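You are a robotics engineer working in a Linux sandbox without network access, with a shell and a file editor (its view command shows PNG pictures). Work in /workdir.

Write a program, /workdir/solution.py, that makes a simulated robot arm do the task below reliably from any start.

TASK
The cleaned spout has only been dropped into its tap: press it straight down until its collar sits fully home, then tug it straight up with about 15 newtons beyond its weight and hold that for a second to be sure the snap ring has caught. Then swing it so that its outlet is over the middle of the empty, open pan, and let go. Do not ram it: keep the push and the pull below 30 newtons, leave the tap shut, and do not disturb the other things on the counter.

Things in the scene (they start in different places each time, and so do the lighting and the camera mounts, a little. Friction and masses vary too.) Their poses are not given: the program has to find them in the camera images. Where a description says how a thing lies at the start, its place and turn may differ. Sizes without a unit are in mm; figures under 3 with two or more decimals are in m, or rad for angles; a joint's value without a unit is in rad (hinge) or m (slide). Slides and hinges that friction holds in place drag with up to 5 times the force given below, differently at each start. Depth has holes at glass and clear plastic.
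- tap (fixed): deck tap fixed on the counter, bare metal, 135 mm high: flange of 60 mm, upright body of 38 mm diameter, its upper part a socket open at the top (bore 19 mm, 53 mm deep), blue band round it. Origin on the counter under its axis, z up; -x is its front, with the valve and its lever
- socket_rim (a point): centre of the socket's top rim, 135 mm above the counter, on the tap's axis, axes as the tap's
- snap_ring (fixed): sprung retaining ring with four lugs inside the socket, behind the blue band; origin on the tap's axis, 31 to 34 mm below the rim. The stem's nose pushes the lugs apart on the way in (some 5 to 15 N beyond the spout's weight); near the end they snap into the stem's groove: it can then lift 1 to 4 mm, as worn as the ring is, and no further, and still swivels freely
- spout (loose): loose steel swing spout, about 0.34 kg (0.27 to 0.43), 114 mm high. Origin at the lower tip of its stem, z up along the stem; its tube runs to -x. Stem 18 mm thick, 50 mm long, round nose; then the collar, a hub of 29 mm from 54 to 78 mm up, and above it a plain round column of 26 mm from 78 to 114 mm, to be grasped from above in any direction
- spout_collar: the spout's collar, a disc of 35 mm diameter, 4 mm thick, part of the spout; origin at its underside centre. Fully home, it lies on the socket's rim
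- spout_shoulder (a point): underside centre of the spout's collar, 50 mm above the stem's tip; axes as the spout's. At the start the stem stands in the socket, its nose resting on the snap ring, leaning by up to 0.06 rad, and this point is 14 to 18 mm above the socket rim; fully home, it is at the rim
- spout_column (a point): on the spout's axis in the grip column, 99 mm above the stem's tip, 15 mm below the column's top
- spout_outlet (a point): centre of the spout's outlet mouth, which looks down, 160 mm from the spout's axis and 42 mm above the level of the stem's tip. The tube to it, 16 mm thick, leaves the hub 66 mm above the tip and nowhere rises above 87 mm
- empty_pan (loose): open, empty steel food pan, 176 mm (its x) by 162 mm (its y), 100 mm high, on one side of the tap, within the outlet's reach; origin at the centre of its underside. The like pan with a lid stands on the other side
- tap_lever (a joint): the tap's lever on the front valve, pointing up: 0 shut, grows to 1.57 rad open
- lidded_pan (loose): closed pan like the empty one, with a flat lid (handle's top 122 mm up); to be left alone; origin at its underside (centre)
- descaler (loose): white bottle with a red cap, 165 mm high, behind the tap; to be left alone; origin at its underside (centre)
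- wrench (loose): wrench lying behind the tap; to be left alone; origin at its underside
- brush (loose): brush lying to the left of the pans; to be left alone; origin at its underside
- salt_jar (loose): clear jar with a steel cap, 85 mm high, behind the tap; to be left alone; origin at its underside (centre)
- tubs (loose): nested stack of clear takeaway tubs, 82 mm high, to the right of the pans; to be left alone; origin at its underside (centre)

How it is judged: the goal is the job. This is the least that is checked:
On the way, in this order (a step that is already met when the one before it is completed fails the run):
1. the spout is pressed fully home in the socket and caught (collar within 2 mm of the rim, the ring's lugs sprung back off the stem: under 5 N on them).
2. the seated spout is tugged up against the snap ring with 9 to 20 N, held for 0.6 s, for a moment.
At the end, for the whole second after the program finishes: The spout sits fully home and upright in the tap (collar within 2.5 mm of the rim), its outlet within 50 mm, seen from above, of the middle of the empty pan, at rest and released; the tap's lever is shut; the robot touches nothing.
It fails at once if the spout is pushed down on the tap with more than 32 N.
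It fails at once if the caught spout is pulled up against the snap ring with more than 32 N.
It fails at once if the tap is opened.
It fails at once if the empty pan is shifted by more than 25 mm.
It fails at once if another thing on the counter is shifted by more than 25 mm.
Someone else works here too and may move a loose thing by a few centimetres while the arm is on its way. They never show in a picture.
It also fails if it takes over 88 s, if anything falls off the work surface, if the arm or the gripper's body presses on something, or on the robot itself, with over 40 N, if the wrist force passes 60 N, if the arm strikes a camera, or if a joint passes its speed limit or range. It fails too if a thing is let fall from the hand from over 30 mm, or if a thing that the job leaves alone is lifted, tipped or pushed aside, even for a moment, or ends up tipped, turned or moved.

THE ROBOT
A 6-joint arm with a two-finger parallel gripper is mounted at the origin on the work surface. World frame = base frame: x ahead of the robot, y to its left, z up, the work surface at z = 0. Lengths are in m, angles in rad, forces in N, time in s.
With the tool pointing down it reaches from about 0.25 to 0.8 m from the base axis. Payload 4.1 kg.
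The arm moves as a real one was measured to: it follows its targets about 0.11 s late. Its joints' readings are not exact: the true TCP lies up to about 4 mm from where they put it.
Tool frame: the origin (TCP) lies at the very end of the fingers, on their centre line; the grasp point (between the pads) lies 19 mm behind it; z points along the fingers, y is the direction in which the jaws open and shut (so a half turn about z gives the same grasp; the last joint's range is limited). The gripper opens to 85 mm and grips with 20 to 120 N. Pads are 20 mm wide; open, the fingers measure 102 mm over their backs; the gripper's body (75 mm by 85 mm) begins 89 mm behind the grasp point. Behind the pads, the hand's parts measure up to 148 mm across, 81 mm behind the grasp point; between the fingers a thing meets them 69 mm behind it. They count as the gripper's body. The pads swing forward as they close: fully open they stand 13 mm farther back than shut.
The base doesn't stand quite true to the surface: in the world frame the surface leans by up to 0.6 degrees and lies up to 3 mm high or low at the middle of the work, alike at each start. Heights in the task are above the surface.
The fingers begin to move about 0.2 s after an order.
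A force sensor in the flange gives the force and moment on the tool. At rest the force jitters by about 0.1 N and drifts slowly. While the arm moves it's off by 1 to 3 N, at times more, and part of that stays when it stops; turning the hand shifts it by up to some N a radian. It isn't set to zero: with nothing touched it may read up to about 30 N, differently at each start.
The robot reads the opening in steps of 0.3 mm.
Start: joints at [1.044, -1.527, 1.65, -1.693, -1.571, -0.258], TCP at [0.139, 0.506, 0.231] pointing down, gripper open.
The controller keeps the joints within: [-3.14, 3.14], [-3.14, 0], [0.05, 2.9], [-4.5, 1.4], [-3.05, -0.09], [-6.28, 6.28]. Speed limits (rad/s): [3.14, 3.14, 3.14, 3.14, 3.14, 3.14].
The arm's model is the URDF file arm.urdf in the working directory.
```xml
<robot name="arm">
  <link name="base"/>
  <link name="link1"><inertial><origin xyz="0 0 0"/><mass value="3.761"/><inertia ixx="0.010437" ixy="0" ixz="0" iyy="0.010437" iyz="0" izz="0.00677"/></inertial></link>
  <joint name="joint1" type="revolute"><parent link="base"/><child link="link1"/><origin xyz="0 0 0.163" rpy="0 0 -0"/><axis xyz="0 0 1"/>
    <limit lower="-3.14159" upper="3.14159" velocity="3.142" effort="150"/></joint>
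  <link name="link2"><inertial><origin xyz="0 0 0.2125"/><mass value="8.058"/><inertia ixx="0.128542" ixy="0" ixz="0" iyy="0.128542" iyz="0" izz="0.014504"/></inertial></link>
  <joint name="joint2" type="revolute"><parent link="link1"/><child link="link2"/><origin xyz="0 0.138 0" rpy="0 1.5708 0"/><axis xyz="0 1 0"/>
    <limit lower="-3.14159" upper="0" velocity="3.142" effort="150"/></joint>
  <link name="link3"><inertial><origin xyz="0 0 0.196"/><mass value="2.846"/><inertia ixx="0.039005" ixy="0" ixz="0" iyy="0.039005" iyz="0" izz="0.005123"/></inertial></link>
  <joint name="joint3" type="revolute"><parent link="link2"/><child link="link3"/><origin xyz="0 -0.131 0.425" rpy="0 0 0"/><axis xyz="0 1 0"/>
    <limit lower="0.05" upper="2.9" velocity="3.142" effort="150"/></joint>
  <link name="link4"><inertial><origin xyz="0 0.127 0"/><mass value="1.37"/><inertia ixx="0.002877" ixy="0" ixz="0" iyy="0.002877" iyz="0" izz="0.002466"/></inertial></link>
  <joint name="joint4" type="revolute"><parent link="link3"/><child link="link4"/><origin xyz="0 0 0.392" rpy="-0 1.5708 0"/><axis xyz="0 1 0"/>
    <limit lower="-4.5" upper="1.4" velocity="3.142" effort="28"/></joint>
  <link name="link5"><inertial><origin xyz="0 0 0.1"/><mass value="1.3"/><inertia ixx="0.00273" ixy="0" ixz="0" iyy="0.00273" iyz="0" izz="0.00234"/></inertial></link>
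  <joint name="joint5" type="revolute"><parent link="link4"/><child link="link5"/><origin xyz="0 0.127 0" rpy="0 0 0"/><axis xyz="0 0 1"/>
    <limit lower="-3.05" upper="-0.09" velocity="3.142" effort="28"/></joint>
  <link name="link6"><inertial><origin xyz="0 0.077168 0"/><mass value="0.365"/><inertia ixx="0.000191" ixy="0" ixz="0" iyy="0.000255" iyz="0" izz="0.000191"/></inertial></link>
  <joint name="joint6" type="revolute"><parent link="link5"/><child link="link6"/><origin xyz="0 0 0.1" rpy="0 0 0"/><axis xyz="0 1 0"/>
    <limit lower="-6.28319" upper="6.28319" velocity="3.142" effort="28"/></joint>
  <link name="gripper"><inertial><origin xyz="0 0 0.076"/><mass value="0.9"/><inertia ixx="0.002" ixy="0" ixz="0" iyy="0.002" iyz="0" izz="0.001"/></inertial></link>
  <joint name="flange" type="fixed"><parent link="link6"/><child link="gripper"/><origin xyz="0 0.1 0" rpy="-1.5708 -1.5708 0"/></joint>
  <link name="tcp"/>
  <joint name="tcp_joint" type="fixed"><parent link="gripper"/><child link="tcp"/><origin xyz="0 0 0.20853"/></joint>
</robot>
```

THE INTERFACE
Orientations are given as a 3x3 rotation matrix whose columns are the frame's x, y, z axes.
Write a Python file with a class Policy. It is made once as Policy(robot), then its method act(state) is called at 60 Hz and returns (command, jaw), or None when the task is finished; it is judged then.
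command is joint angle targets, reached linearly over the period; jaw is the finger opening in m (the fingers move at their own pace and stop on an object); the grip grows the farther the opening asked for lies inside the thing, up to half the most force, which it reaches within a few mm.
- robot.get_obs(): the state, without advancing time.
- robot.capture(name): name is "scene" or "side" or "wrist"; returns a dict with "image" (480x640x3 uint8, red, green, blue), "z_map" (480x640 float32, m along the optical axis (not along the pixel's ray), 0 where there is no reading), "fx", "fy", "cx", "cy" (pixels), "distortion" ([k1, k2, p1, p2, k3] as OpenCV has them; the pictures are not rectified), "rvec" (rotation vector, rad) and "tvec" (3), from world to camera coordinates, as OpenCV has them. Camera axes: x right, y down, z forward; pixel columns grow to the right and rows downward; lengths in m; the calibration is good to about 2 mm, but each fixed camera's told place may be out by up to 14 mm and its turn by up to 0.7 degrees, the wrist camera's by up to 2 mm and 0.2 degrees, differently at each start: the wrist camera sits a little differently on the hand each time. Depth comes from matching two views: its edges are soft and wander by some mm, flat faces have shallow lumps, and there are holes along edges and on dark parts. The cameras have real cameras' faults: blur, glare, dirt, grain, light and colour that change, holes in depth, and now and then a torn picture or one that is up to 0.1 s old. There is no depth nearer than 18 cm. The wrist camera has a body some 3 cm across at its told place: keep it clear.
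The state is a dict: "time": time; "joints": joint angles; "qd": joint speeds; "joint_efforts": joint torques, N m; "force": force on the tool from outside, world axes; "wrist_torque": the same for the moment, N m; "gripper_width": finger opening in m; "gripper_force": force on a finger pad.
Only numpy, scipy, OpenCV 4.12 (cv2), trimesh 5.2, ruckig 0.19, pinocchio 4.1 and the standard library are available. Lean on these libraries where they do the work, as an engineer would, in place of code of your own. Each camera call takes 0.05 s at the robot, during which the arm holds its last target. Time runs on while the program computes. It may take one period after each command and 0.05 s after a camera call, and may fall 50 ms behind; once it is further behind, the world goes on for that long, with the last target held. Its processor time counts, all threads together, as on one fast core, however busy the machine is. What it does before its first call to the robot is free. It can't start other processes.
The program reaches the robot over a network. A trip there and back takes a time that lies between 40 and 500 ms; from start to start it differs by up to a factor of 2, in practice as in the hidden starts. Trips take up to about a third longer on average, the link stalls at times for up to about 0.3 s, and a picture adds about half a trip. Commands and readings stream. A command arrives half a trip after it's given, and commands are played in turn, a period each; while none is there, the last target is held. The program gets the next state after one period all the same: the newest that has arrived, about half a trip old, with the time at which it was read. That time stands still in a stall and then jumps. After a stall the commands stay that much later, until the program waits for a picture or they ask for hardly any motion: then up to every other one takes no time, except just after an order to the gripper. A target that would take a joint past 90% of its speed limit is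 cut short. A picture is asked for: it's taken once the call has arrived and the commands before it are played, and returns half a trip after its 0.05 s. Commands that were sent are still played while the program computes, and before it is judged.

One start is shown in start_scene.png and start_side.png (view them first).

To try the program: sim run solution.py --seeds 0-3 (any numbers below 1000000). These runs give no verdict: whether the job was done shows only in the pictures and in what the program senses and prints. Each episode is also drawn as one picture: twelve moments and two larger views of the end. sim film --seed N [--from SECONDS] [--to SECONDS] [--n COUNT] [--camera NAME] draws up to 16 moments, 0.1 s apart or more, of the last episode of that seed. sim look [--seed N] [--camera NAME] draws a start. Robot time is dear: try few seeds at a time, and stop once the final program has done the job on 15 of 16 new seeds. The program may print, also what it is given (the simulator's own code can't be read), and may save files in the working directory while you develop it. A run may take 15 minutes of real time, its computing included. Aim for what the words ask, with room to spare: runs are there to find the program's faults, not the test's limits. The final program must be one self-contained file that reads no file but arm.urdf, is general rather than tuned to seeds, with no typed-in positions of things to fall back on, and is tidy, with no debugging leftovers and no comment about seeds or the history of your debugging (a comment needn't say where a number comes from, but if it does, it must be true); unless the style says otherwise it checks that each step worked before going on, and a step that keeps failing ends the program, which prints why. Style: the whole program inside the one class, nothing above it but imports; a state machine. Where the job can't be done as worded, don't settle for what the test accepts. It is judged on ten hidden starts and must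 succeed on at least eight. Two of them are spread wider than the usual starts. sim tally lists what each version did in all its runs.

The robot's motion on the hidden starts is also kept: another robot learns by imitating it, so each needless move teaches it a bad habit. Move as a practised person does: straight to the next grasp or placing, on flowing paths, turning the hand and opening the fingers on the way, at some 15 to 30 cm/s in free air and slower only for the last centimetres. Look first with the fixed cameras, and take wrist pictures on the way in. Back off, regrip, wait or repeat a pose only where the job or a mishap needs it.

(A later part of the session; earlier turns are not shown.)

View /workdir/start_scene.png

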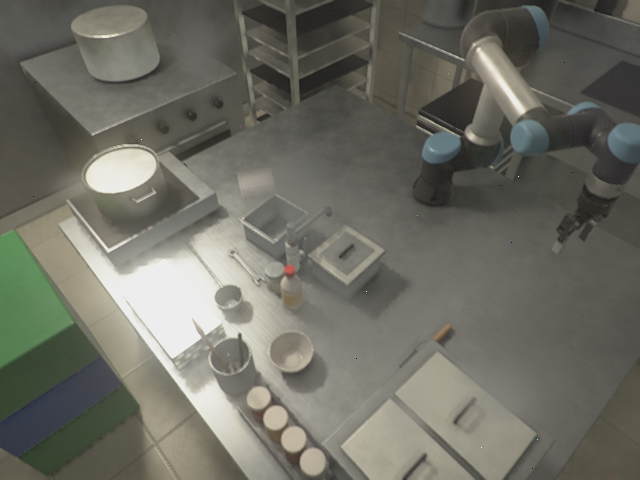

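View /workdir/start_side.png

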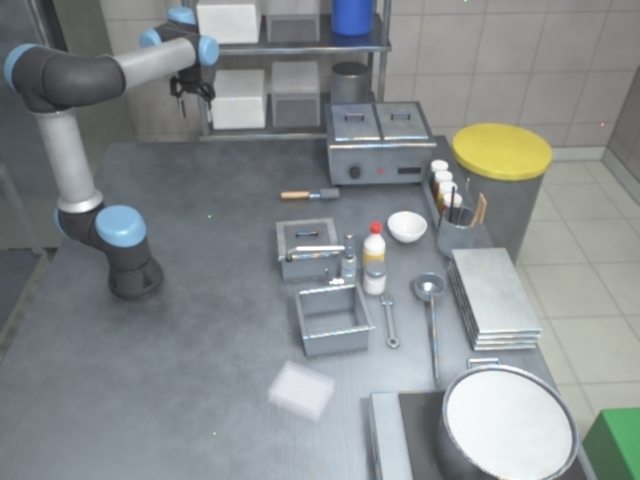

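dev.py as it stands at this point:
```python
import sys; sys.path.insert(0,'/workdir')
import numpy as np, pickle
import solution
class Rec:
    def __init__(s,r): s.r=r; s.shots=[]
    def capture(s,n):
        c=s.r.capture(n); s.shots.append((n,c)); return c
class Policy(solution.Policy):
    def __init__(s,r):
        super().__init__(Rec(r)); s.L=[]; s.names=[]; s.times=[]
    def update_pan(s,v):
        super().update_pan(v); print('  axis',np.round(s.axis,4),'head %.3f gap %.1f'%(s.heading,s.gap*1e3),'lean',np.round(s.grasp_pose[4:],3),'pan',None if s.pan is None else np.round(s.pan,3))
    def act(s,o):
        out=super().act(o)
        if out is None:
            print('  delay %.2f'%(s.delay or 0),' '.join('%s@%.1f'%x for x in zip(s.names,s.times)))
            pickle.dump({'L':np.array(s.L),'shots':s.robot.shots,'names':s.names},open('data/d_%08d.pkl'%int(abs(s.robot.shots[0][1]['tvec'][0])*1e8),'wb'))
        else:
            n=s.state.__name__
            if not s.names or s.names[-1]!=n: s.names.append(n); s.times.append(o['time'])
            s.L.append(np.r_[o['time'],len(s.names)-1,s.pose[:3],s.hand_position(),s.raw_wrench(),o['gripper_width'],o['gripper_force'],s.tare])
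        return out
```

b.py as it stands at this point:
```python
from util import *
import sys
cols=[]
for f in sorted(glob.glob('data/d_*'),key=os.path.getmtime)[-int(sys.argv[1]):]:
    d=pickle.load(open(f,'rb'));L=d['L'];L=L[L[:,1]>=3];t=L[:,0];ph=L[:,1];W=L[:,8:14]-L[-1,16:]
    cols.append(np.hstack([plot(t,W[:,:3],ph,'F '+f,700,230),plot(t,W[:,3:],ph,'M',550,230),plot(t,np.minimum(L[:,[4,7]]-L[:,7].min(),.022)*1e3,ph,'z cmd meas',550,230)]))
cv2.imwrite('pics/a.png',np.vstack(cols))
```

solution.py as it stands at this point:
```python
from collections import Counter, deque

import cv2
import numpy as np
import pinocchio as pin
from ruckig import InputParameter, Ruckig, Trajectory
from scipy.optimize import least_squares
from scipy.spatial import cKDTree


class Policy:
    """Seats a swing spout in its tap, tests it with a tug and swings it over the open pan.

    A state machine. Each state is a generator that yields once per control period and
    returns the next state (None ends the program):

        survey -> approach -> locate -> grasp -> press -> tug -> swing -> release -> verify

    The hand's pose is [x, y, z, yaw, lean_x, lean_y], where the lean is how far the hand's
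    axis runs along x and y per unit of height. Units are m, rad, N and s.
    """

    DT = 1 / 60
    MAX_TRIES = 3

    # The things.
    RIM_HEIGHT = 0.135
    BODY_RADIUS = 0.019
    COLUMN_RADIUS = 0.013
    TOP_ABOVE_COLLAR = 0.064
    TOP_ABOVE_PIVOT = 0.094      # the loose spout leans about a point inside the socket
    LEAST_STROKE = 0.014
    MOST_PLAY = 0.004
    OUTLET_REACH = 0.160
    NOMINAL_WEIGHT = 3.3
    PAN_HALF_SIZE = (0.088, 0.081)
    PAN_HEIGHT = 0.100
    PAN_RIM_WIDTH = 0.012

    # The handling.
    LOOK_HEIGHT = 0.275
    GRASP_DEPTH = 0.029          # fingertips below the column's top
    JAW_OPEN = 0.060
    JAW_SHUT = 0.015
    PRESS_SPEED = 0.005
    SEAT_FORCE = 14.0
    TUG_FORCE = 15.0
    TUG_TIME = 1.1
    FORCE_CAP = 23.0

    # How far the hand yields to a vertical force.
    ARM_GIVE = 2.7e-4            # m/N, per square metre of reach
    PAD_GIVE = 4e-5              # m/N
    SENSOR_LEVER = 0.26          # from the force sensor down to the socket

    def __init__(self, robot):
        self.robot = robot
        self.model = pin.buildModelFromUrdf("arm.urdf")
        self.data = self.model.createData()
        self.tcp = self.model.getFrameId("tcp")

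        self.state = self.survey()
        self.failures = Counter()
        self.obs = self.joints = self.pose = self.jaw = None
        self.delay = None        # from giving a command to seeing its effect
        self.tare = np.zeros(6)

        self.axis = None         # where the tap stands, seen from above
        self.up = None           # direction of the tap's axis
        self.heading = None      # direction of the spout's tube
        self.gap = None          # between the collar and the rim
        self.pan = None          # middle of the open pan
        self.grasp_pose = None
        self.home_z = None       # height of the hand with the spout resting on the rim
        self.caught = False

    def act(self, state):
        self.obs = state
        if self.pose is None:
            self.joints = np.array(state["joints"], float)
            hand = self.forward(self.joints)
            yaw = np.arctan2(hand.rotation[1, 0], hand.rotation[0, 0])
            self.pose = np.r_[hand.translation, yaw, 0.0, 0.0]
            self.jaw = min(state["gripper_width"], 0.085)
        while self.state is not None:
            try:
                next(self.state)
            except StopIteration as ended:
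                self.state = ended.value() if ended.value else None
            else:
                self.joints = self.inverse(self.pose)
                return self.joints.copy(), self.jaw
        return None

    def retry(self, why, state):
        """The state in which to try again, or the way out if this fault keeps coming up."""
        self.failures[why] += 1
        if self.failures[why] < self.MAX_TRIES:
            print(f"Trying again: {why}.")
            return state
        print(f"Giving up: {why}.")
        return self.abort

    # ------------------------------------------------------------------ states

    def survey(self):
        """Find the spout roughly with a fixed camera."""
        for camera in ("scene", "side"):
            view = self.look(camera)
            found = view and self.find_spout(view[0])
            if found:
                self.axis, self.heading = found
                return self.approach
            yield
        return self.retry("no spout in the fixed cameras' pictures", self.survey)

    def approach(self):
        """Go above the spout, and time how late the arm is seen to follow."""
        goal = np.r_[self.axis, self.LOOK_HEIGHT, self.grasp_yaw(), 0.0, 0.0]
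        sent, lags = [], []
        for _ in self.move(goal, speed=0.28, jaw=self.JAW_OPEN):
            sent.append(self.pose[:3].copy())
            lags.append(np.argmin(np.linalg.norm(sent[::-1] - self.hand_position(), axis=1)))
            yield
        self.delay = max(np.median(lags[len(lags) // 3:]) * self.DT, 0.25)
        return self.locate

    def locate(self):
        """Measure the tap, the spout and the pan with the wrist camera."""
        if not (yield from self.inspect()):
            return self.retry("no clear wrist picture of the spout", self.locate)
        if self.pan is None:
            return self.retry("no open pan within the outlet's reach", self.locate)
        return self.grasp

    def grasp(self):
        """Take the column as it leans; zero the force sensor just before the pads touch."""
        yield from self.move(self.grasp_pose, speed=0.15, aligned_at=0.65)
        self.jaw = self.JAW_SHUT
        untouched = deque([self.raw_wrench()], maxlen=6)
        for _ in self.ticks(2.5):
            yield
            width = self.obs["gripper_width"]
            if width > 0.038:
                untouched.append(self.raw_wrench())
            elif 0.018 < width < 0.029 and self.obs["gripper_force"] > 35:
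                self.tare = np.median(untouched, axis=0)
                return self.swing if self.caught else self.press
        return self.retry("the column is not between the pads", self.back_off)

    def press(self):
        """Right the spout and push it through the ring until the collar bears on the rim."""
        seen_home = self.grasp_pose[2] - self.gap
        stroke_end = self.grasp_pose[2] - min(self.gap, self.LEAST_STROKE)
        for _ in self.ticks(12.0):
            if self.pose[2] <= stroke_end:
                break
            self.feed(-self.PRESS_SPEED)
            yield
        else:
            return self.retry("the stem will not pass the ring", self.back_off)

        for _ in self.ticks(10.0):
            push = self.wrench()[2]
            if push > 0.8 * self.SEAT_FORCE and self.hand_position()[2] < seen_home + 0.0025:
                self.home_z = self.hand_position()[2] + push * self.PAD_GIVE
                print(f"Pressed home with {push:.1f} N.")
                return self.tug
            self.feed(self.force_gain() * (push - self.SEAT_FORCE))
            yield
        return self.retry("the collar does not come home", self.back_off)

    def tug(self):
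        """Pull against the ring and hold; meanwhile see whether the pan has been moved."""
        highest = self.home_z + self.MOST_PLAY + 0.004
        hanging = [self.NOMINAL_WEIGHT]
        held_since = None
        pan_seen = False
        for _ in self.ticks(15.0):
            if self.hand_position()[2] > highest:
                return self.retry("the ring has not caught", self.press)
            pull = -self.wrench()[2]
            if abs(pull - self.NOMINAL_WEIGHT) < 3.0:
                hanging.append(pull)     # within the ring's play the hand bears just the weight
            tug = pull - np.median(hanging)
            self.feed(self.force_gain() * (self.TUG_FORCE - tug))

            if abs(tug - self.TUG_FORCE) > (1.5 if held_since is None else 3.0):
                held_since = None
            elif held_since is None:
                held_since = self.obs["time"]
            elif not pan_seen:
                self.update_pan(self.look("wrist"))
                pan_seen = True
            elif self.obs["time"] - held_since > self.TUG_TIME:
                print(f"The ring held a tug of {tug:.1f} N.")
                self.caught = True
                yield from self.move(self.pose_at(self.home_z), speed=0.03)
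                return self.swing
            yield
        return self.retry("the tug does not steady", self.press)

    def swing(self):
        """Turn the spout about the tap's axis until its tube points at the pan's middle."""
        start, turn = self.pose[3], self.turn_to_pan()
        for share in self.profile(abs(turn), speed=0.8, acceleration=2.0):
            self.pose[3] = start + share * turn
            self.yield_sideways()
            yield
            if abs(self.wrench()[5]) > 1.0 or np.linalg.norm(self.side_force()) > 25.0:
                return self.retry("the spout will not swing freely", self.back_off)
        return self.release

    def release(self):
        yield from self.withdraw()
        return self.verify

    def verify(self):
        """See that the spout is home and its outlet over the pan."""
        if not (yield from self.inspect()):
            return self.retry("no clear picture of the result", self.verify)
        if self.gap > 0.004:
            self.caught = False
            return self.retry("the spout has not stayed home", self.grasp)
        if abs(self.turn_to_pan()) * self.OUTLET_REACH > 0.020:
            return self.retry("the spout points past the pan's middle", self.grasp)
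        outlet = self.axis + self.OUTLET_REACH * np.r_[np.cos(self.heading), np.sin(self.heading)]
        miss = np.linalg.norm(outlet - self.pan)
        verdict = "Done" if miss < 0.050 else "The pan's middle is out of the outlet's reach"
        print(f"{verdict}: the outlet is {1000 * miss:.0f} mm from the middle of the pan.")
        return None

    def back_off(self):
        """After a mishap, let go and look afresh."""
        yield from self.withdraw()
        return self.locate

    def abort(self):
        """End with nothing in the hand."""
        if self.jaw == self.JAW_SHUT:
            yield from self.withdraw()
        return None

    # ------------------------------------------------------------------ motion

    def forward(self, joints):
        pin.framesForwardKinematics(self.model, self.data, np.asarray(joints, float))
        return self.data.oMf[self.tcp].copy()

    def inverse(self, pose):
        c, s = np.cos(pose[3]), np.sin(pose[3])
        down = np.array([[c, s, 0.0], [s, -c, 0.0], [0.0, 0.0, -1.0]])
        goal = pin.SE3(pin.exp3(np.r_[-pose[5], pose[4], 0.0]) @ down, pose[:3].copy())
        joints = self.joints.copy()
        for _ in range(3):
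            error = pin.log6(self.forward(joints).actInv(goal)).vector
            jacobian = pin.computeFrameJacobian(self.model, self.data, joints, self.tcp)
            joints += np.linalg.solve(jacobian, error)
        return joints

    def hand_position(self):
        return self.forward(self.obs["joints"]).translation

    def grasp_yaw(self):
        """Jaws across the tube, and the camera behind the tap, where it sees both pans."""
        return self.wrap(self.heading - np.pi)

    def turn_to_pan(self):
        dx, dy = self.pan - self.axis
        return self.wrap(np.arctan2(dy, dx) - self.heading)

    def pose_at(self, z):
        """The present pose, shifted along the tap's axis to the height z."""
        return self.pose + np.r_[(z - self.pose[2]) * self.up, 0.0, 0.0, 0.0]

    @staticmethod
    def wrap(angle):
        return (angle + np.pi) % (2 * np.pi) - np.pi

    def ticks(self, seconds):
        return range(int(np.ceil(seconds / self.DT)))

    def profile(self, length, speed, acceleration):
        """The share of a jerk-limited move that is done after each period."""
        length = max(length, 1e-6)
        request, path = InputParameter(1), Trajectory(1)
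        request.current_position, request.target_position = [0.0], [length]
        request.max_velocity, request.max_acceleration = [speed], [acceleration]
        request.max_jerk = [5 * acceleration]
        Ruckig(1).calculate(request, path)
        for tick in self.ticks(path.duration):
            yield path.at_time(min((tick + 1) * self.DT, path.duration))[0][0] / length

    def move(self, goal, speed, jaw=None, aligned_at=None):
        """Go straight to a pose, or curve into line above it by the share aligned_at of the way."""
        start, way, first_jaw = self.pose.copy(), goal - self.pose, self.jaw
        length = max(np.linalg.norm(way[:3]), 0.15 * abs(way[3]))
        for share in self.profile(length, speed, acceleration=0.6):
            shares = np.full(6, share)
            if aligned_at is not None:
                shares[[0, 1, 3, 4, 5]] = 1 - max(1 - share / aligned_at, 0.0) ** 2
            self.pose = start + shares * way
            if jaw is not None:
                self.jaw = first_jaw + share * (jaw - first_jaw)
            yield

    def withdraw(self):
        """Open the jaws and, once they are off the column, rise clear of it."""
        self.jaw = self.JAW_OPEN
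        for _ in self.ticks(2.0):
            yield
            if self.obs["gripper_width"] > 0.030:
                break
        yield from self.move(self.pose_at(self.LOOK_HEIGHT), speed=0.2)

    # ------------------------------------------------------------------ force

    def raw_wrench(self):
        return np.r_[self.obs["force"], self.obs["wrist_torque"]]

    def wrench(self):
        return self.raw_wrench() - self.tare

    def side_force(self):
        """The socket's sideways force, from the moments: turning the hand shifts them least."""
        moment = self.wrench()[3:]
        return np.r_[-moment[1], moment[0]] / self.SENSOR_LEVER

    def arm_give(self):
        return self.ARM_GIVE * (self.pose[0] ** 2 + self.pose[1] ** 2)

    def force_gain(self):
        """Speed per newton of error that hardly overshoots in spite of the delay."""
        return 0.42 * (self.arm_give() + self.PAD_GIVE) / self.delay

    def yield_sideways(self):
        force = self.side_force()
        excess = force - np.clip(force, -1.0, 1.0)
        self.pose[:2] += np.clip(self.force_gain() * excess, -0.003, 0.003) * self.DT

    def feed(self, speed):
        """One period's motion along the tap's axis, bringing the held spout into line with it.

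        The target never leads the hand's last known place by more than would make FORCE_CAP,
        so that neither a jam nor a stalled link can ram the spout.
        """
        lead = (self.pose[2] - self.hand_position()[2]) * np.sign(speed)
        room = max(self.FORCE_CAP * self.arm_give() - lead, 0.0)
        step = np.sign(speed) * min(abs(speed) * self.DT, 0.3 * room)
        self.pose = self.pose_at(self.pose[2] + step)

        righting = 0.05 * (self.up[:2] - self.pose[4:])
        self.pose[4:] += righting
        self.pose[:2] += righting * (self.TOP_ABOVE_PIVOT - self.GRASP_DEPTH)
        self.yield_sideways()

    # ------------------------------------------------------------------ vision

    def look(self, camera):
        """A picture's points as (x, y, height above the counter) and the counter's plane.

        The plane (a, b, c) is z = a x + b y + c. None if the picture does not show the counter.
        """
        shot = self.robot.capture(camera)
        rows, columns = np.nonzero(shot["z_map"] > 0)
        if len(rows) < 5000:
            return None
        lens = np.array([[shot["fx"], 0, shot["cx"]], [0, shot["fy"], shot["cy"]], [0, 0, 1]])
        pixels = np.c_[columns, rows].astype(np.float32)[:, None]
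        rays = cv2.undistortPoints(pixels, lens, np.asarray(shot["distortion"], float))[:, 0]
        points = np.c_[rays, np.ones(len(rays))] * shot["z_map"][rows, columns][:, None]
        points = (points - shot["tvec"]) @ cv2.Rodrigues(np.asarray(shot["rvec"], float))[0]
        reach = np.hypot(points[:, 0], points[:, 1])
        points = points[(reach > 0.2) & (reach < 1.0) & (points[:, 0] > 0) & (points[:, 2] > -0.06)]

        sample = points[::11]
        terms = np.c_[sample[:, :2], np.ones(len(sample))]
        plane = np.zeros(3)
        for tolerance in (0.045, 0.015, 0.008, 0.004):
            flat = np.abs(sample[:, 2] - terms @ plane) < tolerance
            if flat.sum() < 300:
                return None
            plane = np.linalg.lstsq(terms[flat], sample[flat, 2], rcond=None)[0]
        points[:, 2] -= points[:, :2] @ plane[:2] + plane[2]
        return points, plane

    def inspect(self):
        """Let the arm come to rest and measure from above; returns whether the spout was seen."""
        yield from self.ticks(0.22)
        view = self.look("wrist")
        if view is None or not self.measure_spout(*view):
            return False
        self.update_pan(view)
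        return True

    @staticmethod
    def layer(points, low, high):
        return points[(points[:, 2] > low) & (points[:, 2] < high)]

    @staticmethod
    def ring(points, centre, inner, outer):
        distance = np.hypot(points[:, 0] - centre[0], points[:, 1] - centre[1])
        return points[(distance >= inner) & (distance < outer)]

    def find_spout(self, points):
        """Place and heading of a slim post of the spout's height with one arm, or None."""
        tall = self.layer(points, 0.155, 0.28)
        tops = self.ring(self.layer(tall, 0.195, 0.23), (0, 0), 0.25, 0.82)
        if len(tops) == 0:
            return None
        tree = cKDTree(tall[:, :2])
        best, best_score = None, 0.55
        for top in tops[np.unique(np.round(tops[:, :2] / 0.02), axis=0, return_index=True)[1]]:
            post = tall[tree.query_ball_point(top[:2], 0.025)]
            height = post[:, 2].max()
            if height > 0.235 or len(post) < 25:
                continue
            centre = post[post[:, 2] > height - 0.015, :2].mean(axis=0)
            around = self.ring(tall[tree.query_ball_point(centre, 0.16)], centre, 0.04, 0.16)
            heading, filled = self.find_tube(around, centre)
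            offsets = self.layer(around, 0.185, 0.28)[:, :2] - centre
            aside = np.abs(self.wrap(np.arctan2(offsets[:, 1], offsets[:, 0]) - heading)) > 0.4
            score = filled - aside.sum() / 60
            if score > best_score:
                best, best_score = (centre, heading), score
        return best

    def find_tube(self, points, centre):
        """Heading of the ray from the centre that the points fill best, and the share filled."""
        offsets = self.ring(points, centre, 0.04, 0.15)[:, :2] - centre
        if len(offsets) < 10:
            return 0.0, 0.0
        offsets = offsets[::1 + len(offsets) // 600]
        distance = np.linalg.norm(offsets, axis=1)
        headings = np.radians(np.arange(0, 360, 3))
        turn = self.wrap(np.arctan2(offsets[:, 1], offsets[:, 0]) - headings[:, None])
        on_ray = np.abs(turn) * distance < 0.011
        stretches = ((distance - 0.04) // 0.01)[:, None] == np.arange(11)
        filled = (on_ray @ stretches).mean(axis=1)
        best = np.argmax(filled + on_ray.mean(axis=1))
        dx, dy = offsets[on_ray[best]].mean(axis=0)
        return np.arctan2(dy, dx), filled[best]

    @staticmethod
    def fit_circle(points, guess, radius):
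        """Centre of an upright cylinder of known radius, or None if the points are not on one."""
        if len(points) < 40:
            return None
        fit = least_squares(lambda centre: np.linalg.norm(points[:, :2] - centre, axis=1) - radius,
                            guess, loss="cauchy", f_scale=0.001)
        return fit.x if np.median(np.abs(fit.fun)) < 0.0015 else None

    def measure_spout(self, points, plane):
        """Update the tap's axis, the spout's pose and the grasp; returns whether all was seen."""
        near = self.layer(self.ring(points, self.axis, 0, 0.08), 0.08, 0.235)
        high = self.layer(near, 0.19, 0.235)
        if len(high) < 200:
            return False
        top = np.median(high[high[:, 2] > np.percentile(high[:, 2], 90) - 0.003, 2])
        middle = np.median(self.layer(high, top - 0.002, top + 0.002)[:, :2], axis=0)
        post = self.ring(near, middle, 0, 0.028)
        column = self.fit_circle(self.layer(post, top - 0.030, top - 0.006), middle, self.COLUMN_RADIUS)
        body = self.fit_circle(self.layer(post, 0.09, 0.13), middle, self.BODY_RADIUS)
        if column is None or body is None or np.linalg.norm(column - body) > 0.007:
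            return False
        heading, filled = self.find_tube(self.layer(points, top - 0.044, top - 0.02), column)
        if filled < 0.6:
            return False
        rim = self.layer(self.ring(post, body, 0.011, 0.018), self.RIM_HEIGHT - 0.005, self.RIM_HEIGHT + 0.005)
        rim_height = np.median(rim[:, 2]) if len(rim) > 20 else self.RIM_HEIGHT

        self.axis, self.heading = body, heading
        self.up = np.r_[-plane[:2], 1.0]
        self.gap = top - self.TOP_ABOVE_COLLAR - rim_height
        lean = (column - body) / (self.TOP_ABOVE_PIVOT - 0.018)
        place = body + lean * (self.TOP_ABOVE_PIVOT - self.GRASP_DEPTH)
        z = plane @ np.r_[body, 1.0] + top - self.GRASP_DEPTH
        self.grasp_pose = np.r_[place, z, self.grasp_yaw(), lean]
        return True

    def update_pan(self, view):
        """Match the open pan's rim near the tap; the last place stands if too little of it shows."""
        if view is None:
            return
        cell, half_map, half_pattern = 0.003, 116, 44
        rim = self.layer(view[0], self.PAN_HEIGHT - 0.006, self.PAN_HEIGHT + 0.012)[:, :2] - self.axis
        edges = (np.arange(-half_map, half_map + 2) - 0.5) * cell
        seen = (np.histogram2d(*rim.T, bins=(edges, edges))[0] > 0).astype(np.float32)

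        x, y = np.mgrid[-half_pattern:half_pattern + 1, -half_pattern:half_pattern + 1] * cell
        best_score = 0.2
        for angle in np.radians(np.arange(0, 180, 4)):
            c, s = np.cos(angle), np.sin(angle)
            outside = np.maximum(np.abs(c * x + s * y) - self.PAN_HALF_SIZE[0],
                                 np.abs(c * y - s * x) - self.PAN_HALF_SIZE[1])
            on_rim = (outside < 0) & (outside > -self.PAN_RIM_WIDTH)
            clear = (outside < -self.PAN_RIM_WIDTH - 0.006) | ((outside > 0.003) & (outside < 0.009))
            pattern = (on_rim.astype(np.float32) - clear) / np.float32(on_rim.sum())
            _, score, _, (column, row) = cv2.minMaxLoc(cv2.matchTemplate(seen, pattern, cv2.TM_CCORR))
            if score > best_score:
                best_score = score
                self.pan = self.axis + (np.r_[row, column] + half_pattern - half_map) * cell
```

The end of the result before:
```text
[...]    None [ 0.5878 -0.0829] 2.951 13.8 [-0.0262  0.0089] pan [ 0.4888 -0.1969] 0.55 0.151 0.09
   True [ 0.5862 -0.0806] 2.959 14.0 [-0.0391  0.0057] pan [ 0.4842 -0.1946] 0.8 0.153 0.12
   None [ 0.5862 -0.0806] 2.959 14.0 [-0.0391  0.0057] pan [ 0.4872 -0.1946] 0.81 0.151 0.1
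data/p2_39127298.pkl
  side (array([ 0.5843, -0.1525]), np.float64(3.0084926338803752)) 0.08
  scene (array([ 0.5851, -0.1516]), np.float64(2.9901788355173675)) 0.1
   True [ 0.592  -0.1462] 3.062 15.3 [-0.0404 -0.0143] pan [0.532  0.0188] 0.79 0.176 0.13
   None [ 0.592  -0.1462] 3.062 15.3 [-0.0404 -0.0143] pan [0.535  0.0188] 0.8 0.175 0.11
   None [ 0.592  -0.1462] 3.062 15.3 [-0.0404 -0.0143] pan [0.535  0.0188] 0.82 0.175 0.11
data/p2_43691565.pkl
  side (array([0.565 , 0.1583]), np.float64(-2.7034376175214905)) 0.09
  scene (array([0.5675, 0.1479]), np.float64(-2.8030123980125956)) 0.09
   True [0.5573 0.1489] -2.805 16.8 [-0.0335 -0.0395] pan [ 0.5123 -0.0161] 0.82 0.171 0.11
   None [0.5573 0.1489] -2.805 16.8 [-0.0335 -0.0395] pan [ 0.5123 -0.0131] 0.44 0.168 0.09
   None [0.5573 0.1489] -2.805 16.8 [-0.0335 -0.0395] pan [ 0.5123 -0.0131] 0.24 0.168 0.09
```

```bash
cd /workdir; sed -i 's/best_score = 0.2$/best_score = 0.35/' solution.py; sim run dev.py --seeds 1-4; python3 b.py 4
```

View /workdir/pics/a.png

```text
seed 1: ran (21.26 s, 0.05 s of it while the program computed)
  peaks (forces smoothed over 0.04 s; joint_speed as a share of its limit): {'wrist_N': 18.03, 'joint_speed': 0.25}
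  printed:
      axis [0.5569 0.1492] head -2.806 gap 16.7 lean [-0.025 -0.04 ] pan [ 0.512 -0.016]
    Pressed home with 11.4 N.
      axis [0.5569 0.1492] head -2.806 gap 16.7 lean [-0.025 -0.04 ] pan [ 0.512 -0.013]
    The ring held a tug of 14.3 N.
      axis [0.5574 0.1468] head -1.817 gap -2.6 lean [ 0.001 -0.001] pan [ 0.512 -0.018]
    Done: the outlet is 12 mm from the middle of the pan.
      delay 0.42 approach@0.0 locate@3.0 grasp@3.2 press@5.5 tug@10.3 swing@15.7 release@17.5 verify@19.1
seed 2: ran (20.76 s)
  peaks (forces smoothed over 0.04 s; joint_speed as a share of its limit): {'wrist_N': 18.3, 'joint_speed': 0.25}
  printed:
      axis [ 0.5856 -0.08  ] head 2.967 gap 14.0 lean [-0.031  0.008] pan [ 0.487 -0.194]
    Pressed home with 11.3 N.
      axis [ 0.5856 -0.08  ] head 2.967 gap 14.0 lean [-0.031  0.008] pan [ 0.487 -0.194]
    The ring held a tug of 14.2 N.
      axis [ 0.5865 -0.0816] head -2.304 gap -3.5 lean [ 0.001 -0.006] pan [ 0.484 -0.196]
    Done: the outlet is 7 mm from the middle of the pan.
      delay 0.47 approach@0.0 locate@3.6 grasp@3.9 press@6.3 tug@10.2 swing@14.9 release@16.8 verify@18.6
seed 3: ran (21.48 s, 0.05 s of it while the program computed)
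  peaks (forces smoothed over 0.04 s; joint_speed as a share of its limit): {'wrist_N': 17.99, 'joint_speed': 0.25}
  printed:
      axis [ 0.6068 -0.0699] head 3.135 gap 14.8 lean [-0.029 -0.003] pan [0.52  0.065]
    Pressed home with 11.2 N.
      axis [ 0.6068 -0.0699] head 3.135 gap 14.8 lean [-0.029 -0.003] pan [0.523 0.065]
    The ring held a tug of 14.1 N.
      axis [ 0.6079 -0.0697] head 2.132 gap -3.3 lean [ 0.    -0.013] pan [0.524 0.065]
    Done: the outlet is 1 mm from the middle of the pan.
      delay 0.47 approach@0.0 locate@3.7 grasp@4.0 press@6.3 tug@10.8 swing@15.8 release@17.7 verify@19.3
seed 4: ran (20.44 s, 0.05 s of it while the program computed)
  peaks (forces smoothed over 0.04 s; joint_speed as a share of its limit): {'wrist_N': 18.01, 'joint_speed': 0.25}
  printed:
      axis [ 0.6108 -0.061 ] head -3.137 gap 15.7 lean [-0.029 -0.025] pan [0.56  0.092]
    Pressed home with 11.2 N.
      axis [ 0.6108 -0.061 ] head -3.137 gap 15.7 lean [-0.029 -0.025] pan [0.56  0.092]
    The ring held a tug of 14.4 N.
      axis [ 0.6112 -0.0614] head 1.899 gap -3.3 lean [ 0.003 -0.001] pan [0.56  0.092]
    Done: the outlet is 2 mm from the middle of the pan.
      delay 0.35 approach@0.0 locate@3.5 grasp@3.8 press@6.0 tug@10.1 swing@14.8 release@17.0 verify@18.5
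seed 1 drawn, picture: /workdir/pics/film_15_1.png
seed 2 drawn, picture: /workdir/pics/film_15_2.png
seed 3 drawn, picture: /workdir/pics/film_15_3.png
seed 4 drawn, picture: /workdir/pics/film_15_4.png
4 run
```

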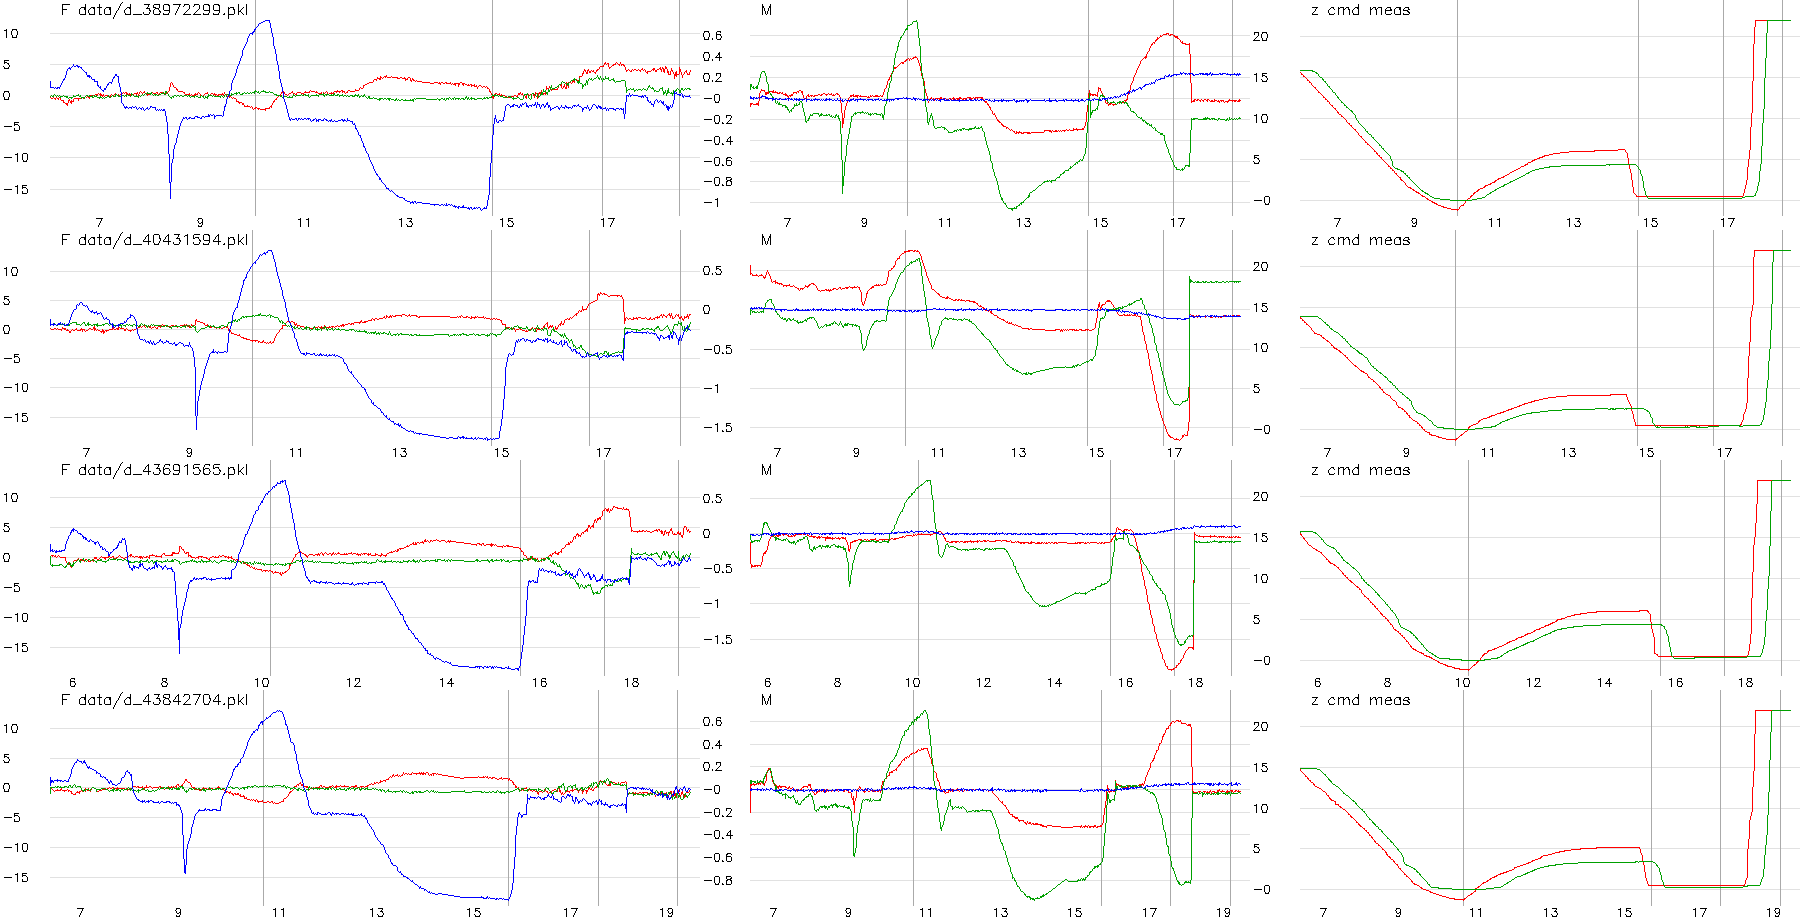

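```bash
cd /workdir; python3 - <<'E'
s=open('solution.py').read()
def rep(a,b):
    global s
    assert s.count(a)==1,a
    s=s.replace(a,b)
rep("""        rim = self.layer(self.ring(post, body, 0.011, 0.018), self.RIM_HEIGHT - 0.005, self.RIM_HEIGHT + 0.005)
        rim_height = np.median(rim[:, 2]) if len(rim) > 20 else self.RIM_HEIGHT
""","""        rim = self.layer(post, self.RIM_HEIGHT - 0.005, self.RIM_HEIGHT + 0.005)
        rim = self.ring(rim, body, 0.011, 0.018)
        rim_is_bare = top - self.TOP_ABOVE_COLLAR - self.RIM_HEIGHT > 0.010
        if rim_is_bare and len(rim) > 20:
            self.rim_height = np.median(rim[:, 2])
""")
rep("self.TOP_ABOVE_COLLAR - rim_height","self.TOP_ABOVE_COLLAR - self.rim_height")
rep("        self.grasp_pose = None\n","        self.rim_height = self.RIM_HEIGHT\n        self.grasp_pose = None\n")
rep("if self.gap > 0.004:","if self.gap > 0.003:")
rep("0.003, 116, 44","0.003, 124, 44")
rep("""        for camera in ("scene", "side"):
            view = self.look(camera)
""","""        for _ in range(len(self.fixed_cameras)):
            view = self.look(self.fixed_cameras[0])
            self.fixed_cameras.rotate()
""")
rep("        self.failures = Counter()\n","        self.failures = Counter()\n        self.fixed_cameras = deque([\"scene\", \"side\"])\n")
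rep("""        if not (yield from self.inspect()):
            return self.retry("no clear wrist picture of the spout", self.locate)
""","""        if not (yield from self.inspect()):
            return self.retry("no clear wrist picture of the spout", self.survey)
""")
rep("""        view = self.look("wrist")
        if view is None or not self.measure_spout(*view):
            return False
        self.update_pan(view)
        return True
""","""        for _ in range(self.MAX_TRIES):
            view = self.look("wrist")
            if view is not None and self.measure_spout(*view):
                self.update_pan(view)
                return True
            yield
        return False
""")
rep("""        column = self.fit_circle(self.layer(post, top - 0.030, top - 0.006), middle, self.COLUMN_RADIUS)
""","""        column_wall = self.layer(post, top - 0.030, top - 0.006)
        column = self.fit_circle(column_wall, middle, self.COLUMN_RADIUS)
""")
rep("return 0.42 *","return 0.48 *")
open('solution.py','w').write(s)
E
sim run dev.py --seeds 5-10 | grep -v drawn; python3 b.py 6
```

View /workdir/pics/film_15_1.png

View /workdir/pics/a.png

```text
seed 5: ran (18.62 s)
  peaks (forces smoothed over 0.04 s; joint_speed as a share of its limit): {'wrist_N': 17.85, 'joint_speed': 0.25}
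  printed:
      axis [0.5431 0.1671] head 3.099 gap 15.0 lean [-0.034 -0.018] pan [0.459 0.032]
    Pressed home with 11.3 N.
      axis [0.5431 0.1671] head 3.099 gap 15.0 lean [-0.034 -0.018] pan [0.462 0.035]
    The ring held a tug of 14.4 N.
      axis [0.5433 0.1677] head -2.114 gap -0.2 lean [ 0.    -0.005] pan [0.459 0.033]
    Done: the outlet is 2 mm from the middle of the pan.
      delay 0.37 approach@0.0 locate@3.0 grasp@3.3 press@5.4 tug@9.2 swing@13.1 release@15.1 verify@16.6
seed 6: ran (22.34 s, 0.06 s of it while the program computed)
  peaks (forces smoothed over 0.04 s; joint_speed as a share of its limit): {'wrist_N': 17.27, 'joint_speed': 0.25}
  printed:
      axis [0.5675 0.0555] head 2.846 gap 15.9 lean [-0.035  0.029] pan [ 0.489 -0.091]
    Pressed home with 11.3 N.
      axis [0.5675 0.0555] head 2.846 gap 15.9 lean [-0.035  0.029] pan [ 0.489 -0.088]
    The ring held a tug of 14.3 N.
      axis [0.5677 0.0542] head -2.076 gap 0.1 lean [0.004 0.004] pan [ 0.487 -0.09 ]
    Done: the outlet is 5 mm from the middle of the pan.
      delay 0.53 approach@0.0 locate@3.1 grasp@3.4 press@5.7 tug@10.3 swing@16.4 release@18.7 verify@20.4
seed 7: ran (19.67 s, 0.05 s of it while the program computed)
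  peaks (forces smoothed over 0.04 s; joint_speed as a share of its limit): {'wrist_N': 17.51, 'joint_speed': 0.25}
  printed:
      axis [0.5959 0.1362] head 2.923 gap 13.6 lean [-0.021  0.026] pan [0.503 0.013]
    Pressed home with 11.4 N.
      axis [0.5959 0.1362] head 2.923 gap 13.6 lean [-0.021  0.026] pan [0.503 0.016]
    The ring held a tug of 14.0 N.
      axis [0.5962 0.1341] head -2.234 gap -0.3 lean [-0.011  0.012] pan [0.5   0.014]
    Done: the outlet is 7 mm from the middle of the pan.
      delay 0.55 approach@0.0 locate@3.1 grasp@3.3 press@5.8 tug@9.8 swing@13.9 release@15.9 verify@17.5
seed 8: ran (19.58 s, 0.05 s of it while the program computed)
  peaks (forces smoothed over 0.04 s; joint_speed as a share of its limit): {'wrist_N': 18.02, 'joint_speed': 0.25}
  printed:
      axis [0.5601 0.1445] head -3.103 gap 14.5 lean [-0.03   0.021] pan [0.452 0.264]
    Pressed home with 11.3 N.
      axis [0.5601 0.1445] head -3.103 gap 14.5 lean [-0.03   0.021] pan [0.455 0.267]
    The ring held a tug of 14.2 N.
      axis [0.5603 0.1459] head 2.265 gap -0.6 lean [ 0.002 -0.014] pan [0.455 0.266]
    Done: the outlet is 4 mm from the middle of the pan.
      delay 0.43 approach@0.0 locate@3.1 grasp@3.3 press@5.8 tug@9.9 swing@14.2 release@15.9 verify@17.5
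seed 9: ran (19.88 s)
  peaks (forces smoothed over 0.04 s; joint_speed as a share of its limit): {'wrist_N': 17.97, 'joint_speed': 0.25}
  printed:
      axis [ 0.6004 -0.0999] head -3.002 gap 16.1 lean [-0.032 -0.002] pan [0.489 0.017]
    Pressed home with 11.3 N.
      axis [ 0.6004 -0.0999] head -3.002 gap 16.1 lean [-0.032 -0.002] pan [0.489 0.017]
    The ring held a tug of 14.3 N.
      axis [ 0.5998 -0.0993] head 2.340 gap -0.5 lean [ 0.007 -0.002] pan [0.489 0.018]
    Done: the outlet is 2 mm from the middle of the pan.
      delay 0.38 approach@0.0 locate@3.6 grasp@3.9 press@6.0 tug@10.2 swing@14.4 release@16.2 verify@17.8
seed 10: ran (24.7 s)
  peaks (forces smoothed over 0.04 s; joint_speed as a share of its limit): {'wrist_N': 18.3, 'joint_speed': 0.25}
  printed:
      axis [ 0.5992 -0.0878] head 3.128 gap 15.8 lean [-0.034 -0.024] pan [ 0.509 -0.223]
    Pressed home with 11.3 N.
      axis [ 0.5992 -0.0878] head 3.128 gap 15.8 lean [-0.034 -0.024] pan [ 0.509 -0.22 ]
    The ring held a tug of 14.3 N.
    Trying again: the spout will not swing freely.
      axis [ 0.5986 -0.0903] head -2.162 gap -0.1 lean [ 0.002 -0.007] pan [ 0.509 -0.222]
      axis [ 0.5987 -0.0903] head -2.191 gap -0.2 lean [-0.  0.] pan [ 0.509 -0.222]
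    Done: the outlet is 3 mm from the middle of the pan.
      delay 0.43 approach@0.0 locate@3.6 grasp@3.8 press@6.3 tug@10.3 swing@15.1 back_off@16.9 locate@18.4 grasp@18.7 swing@20.9 release@21.2 verify@22.7
6 run
```

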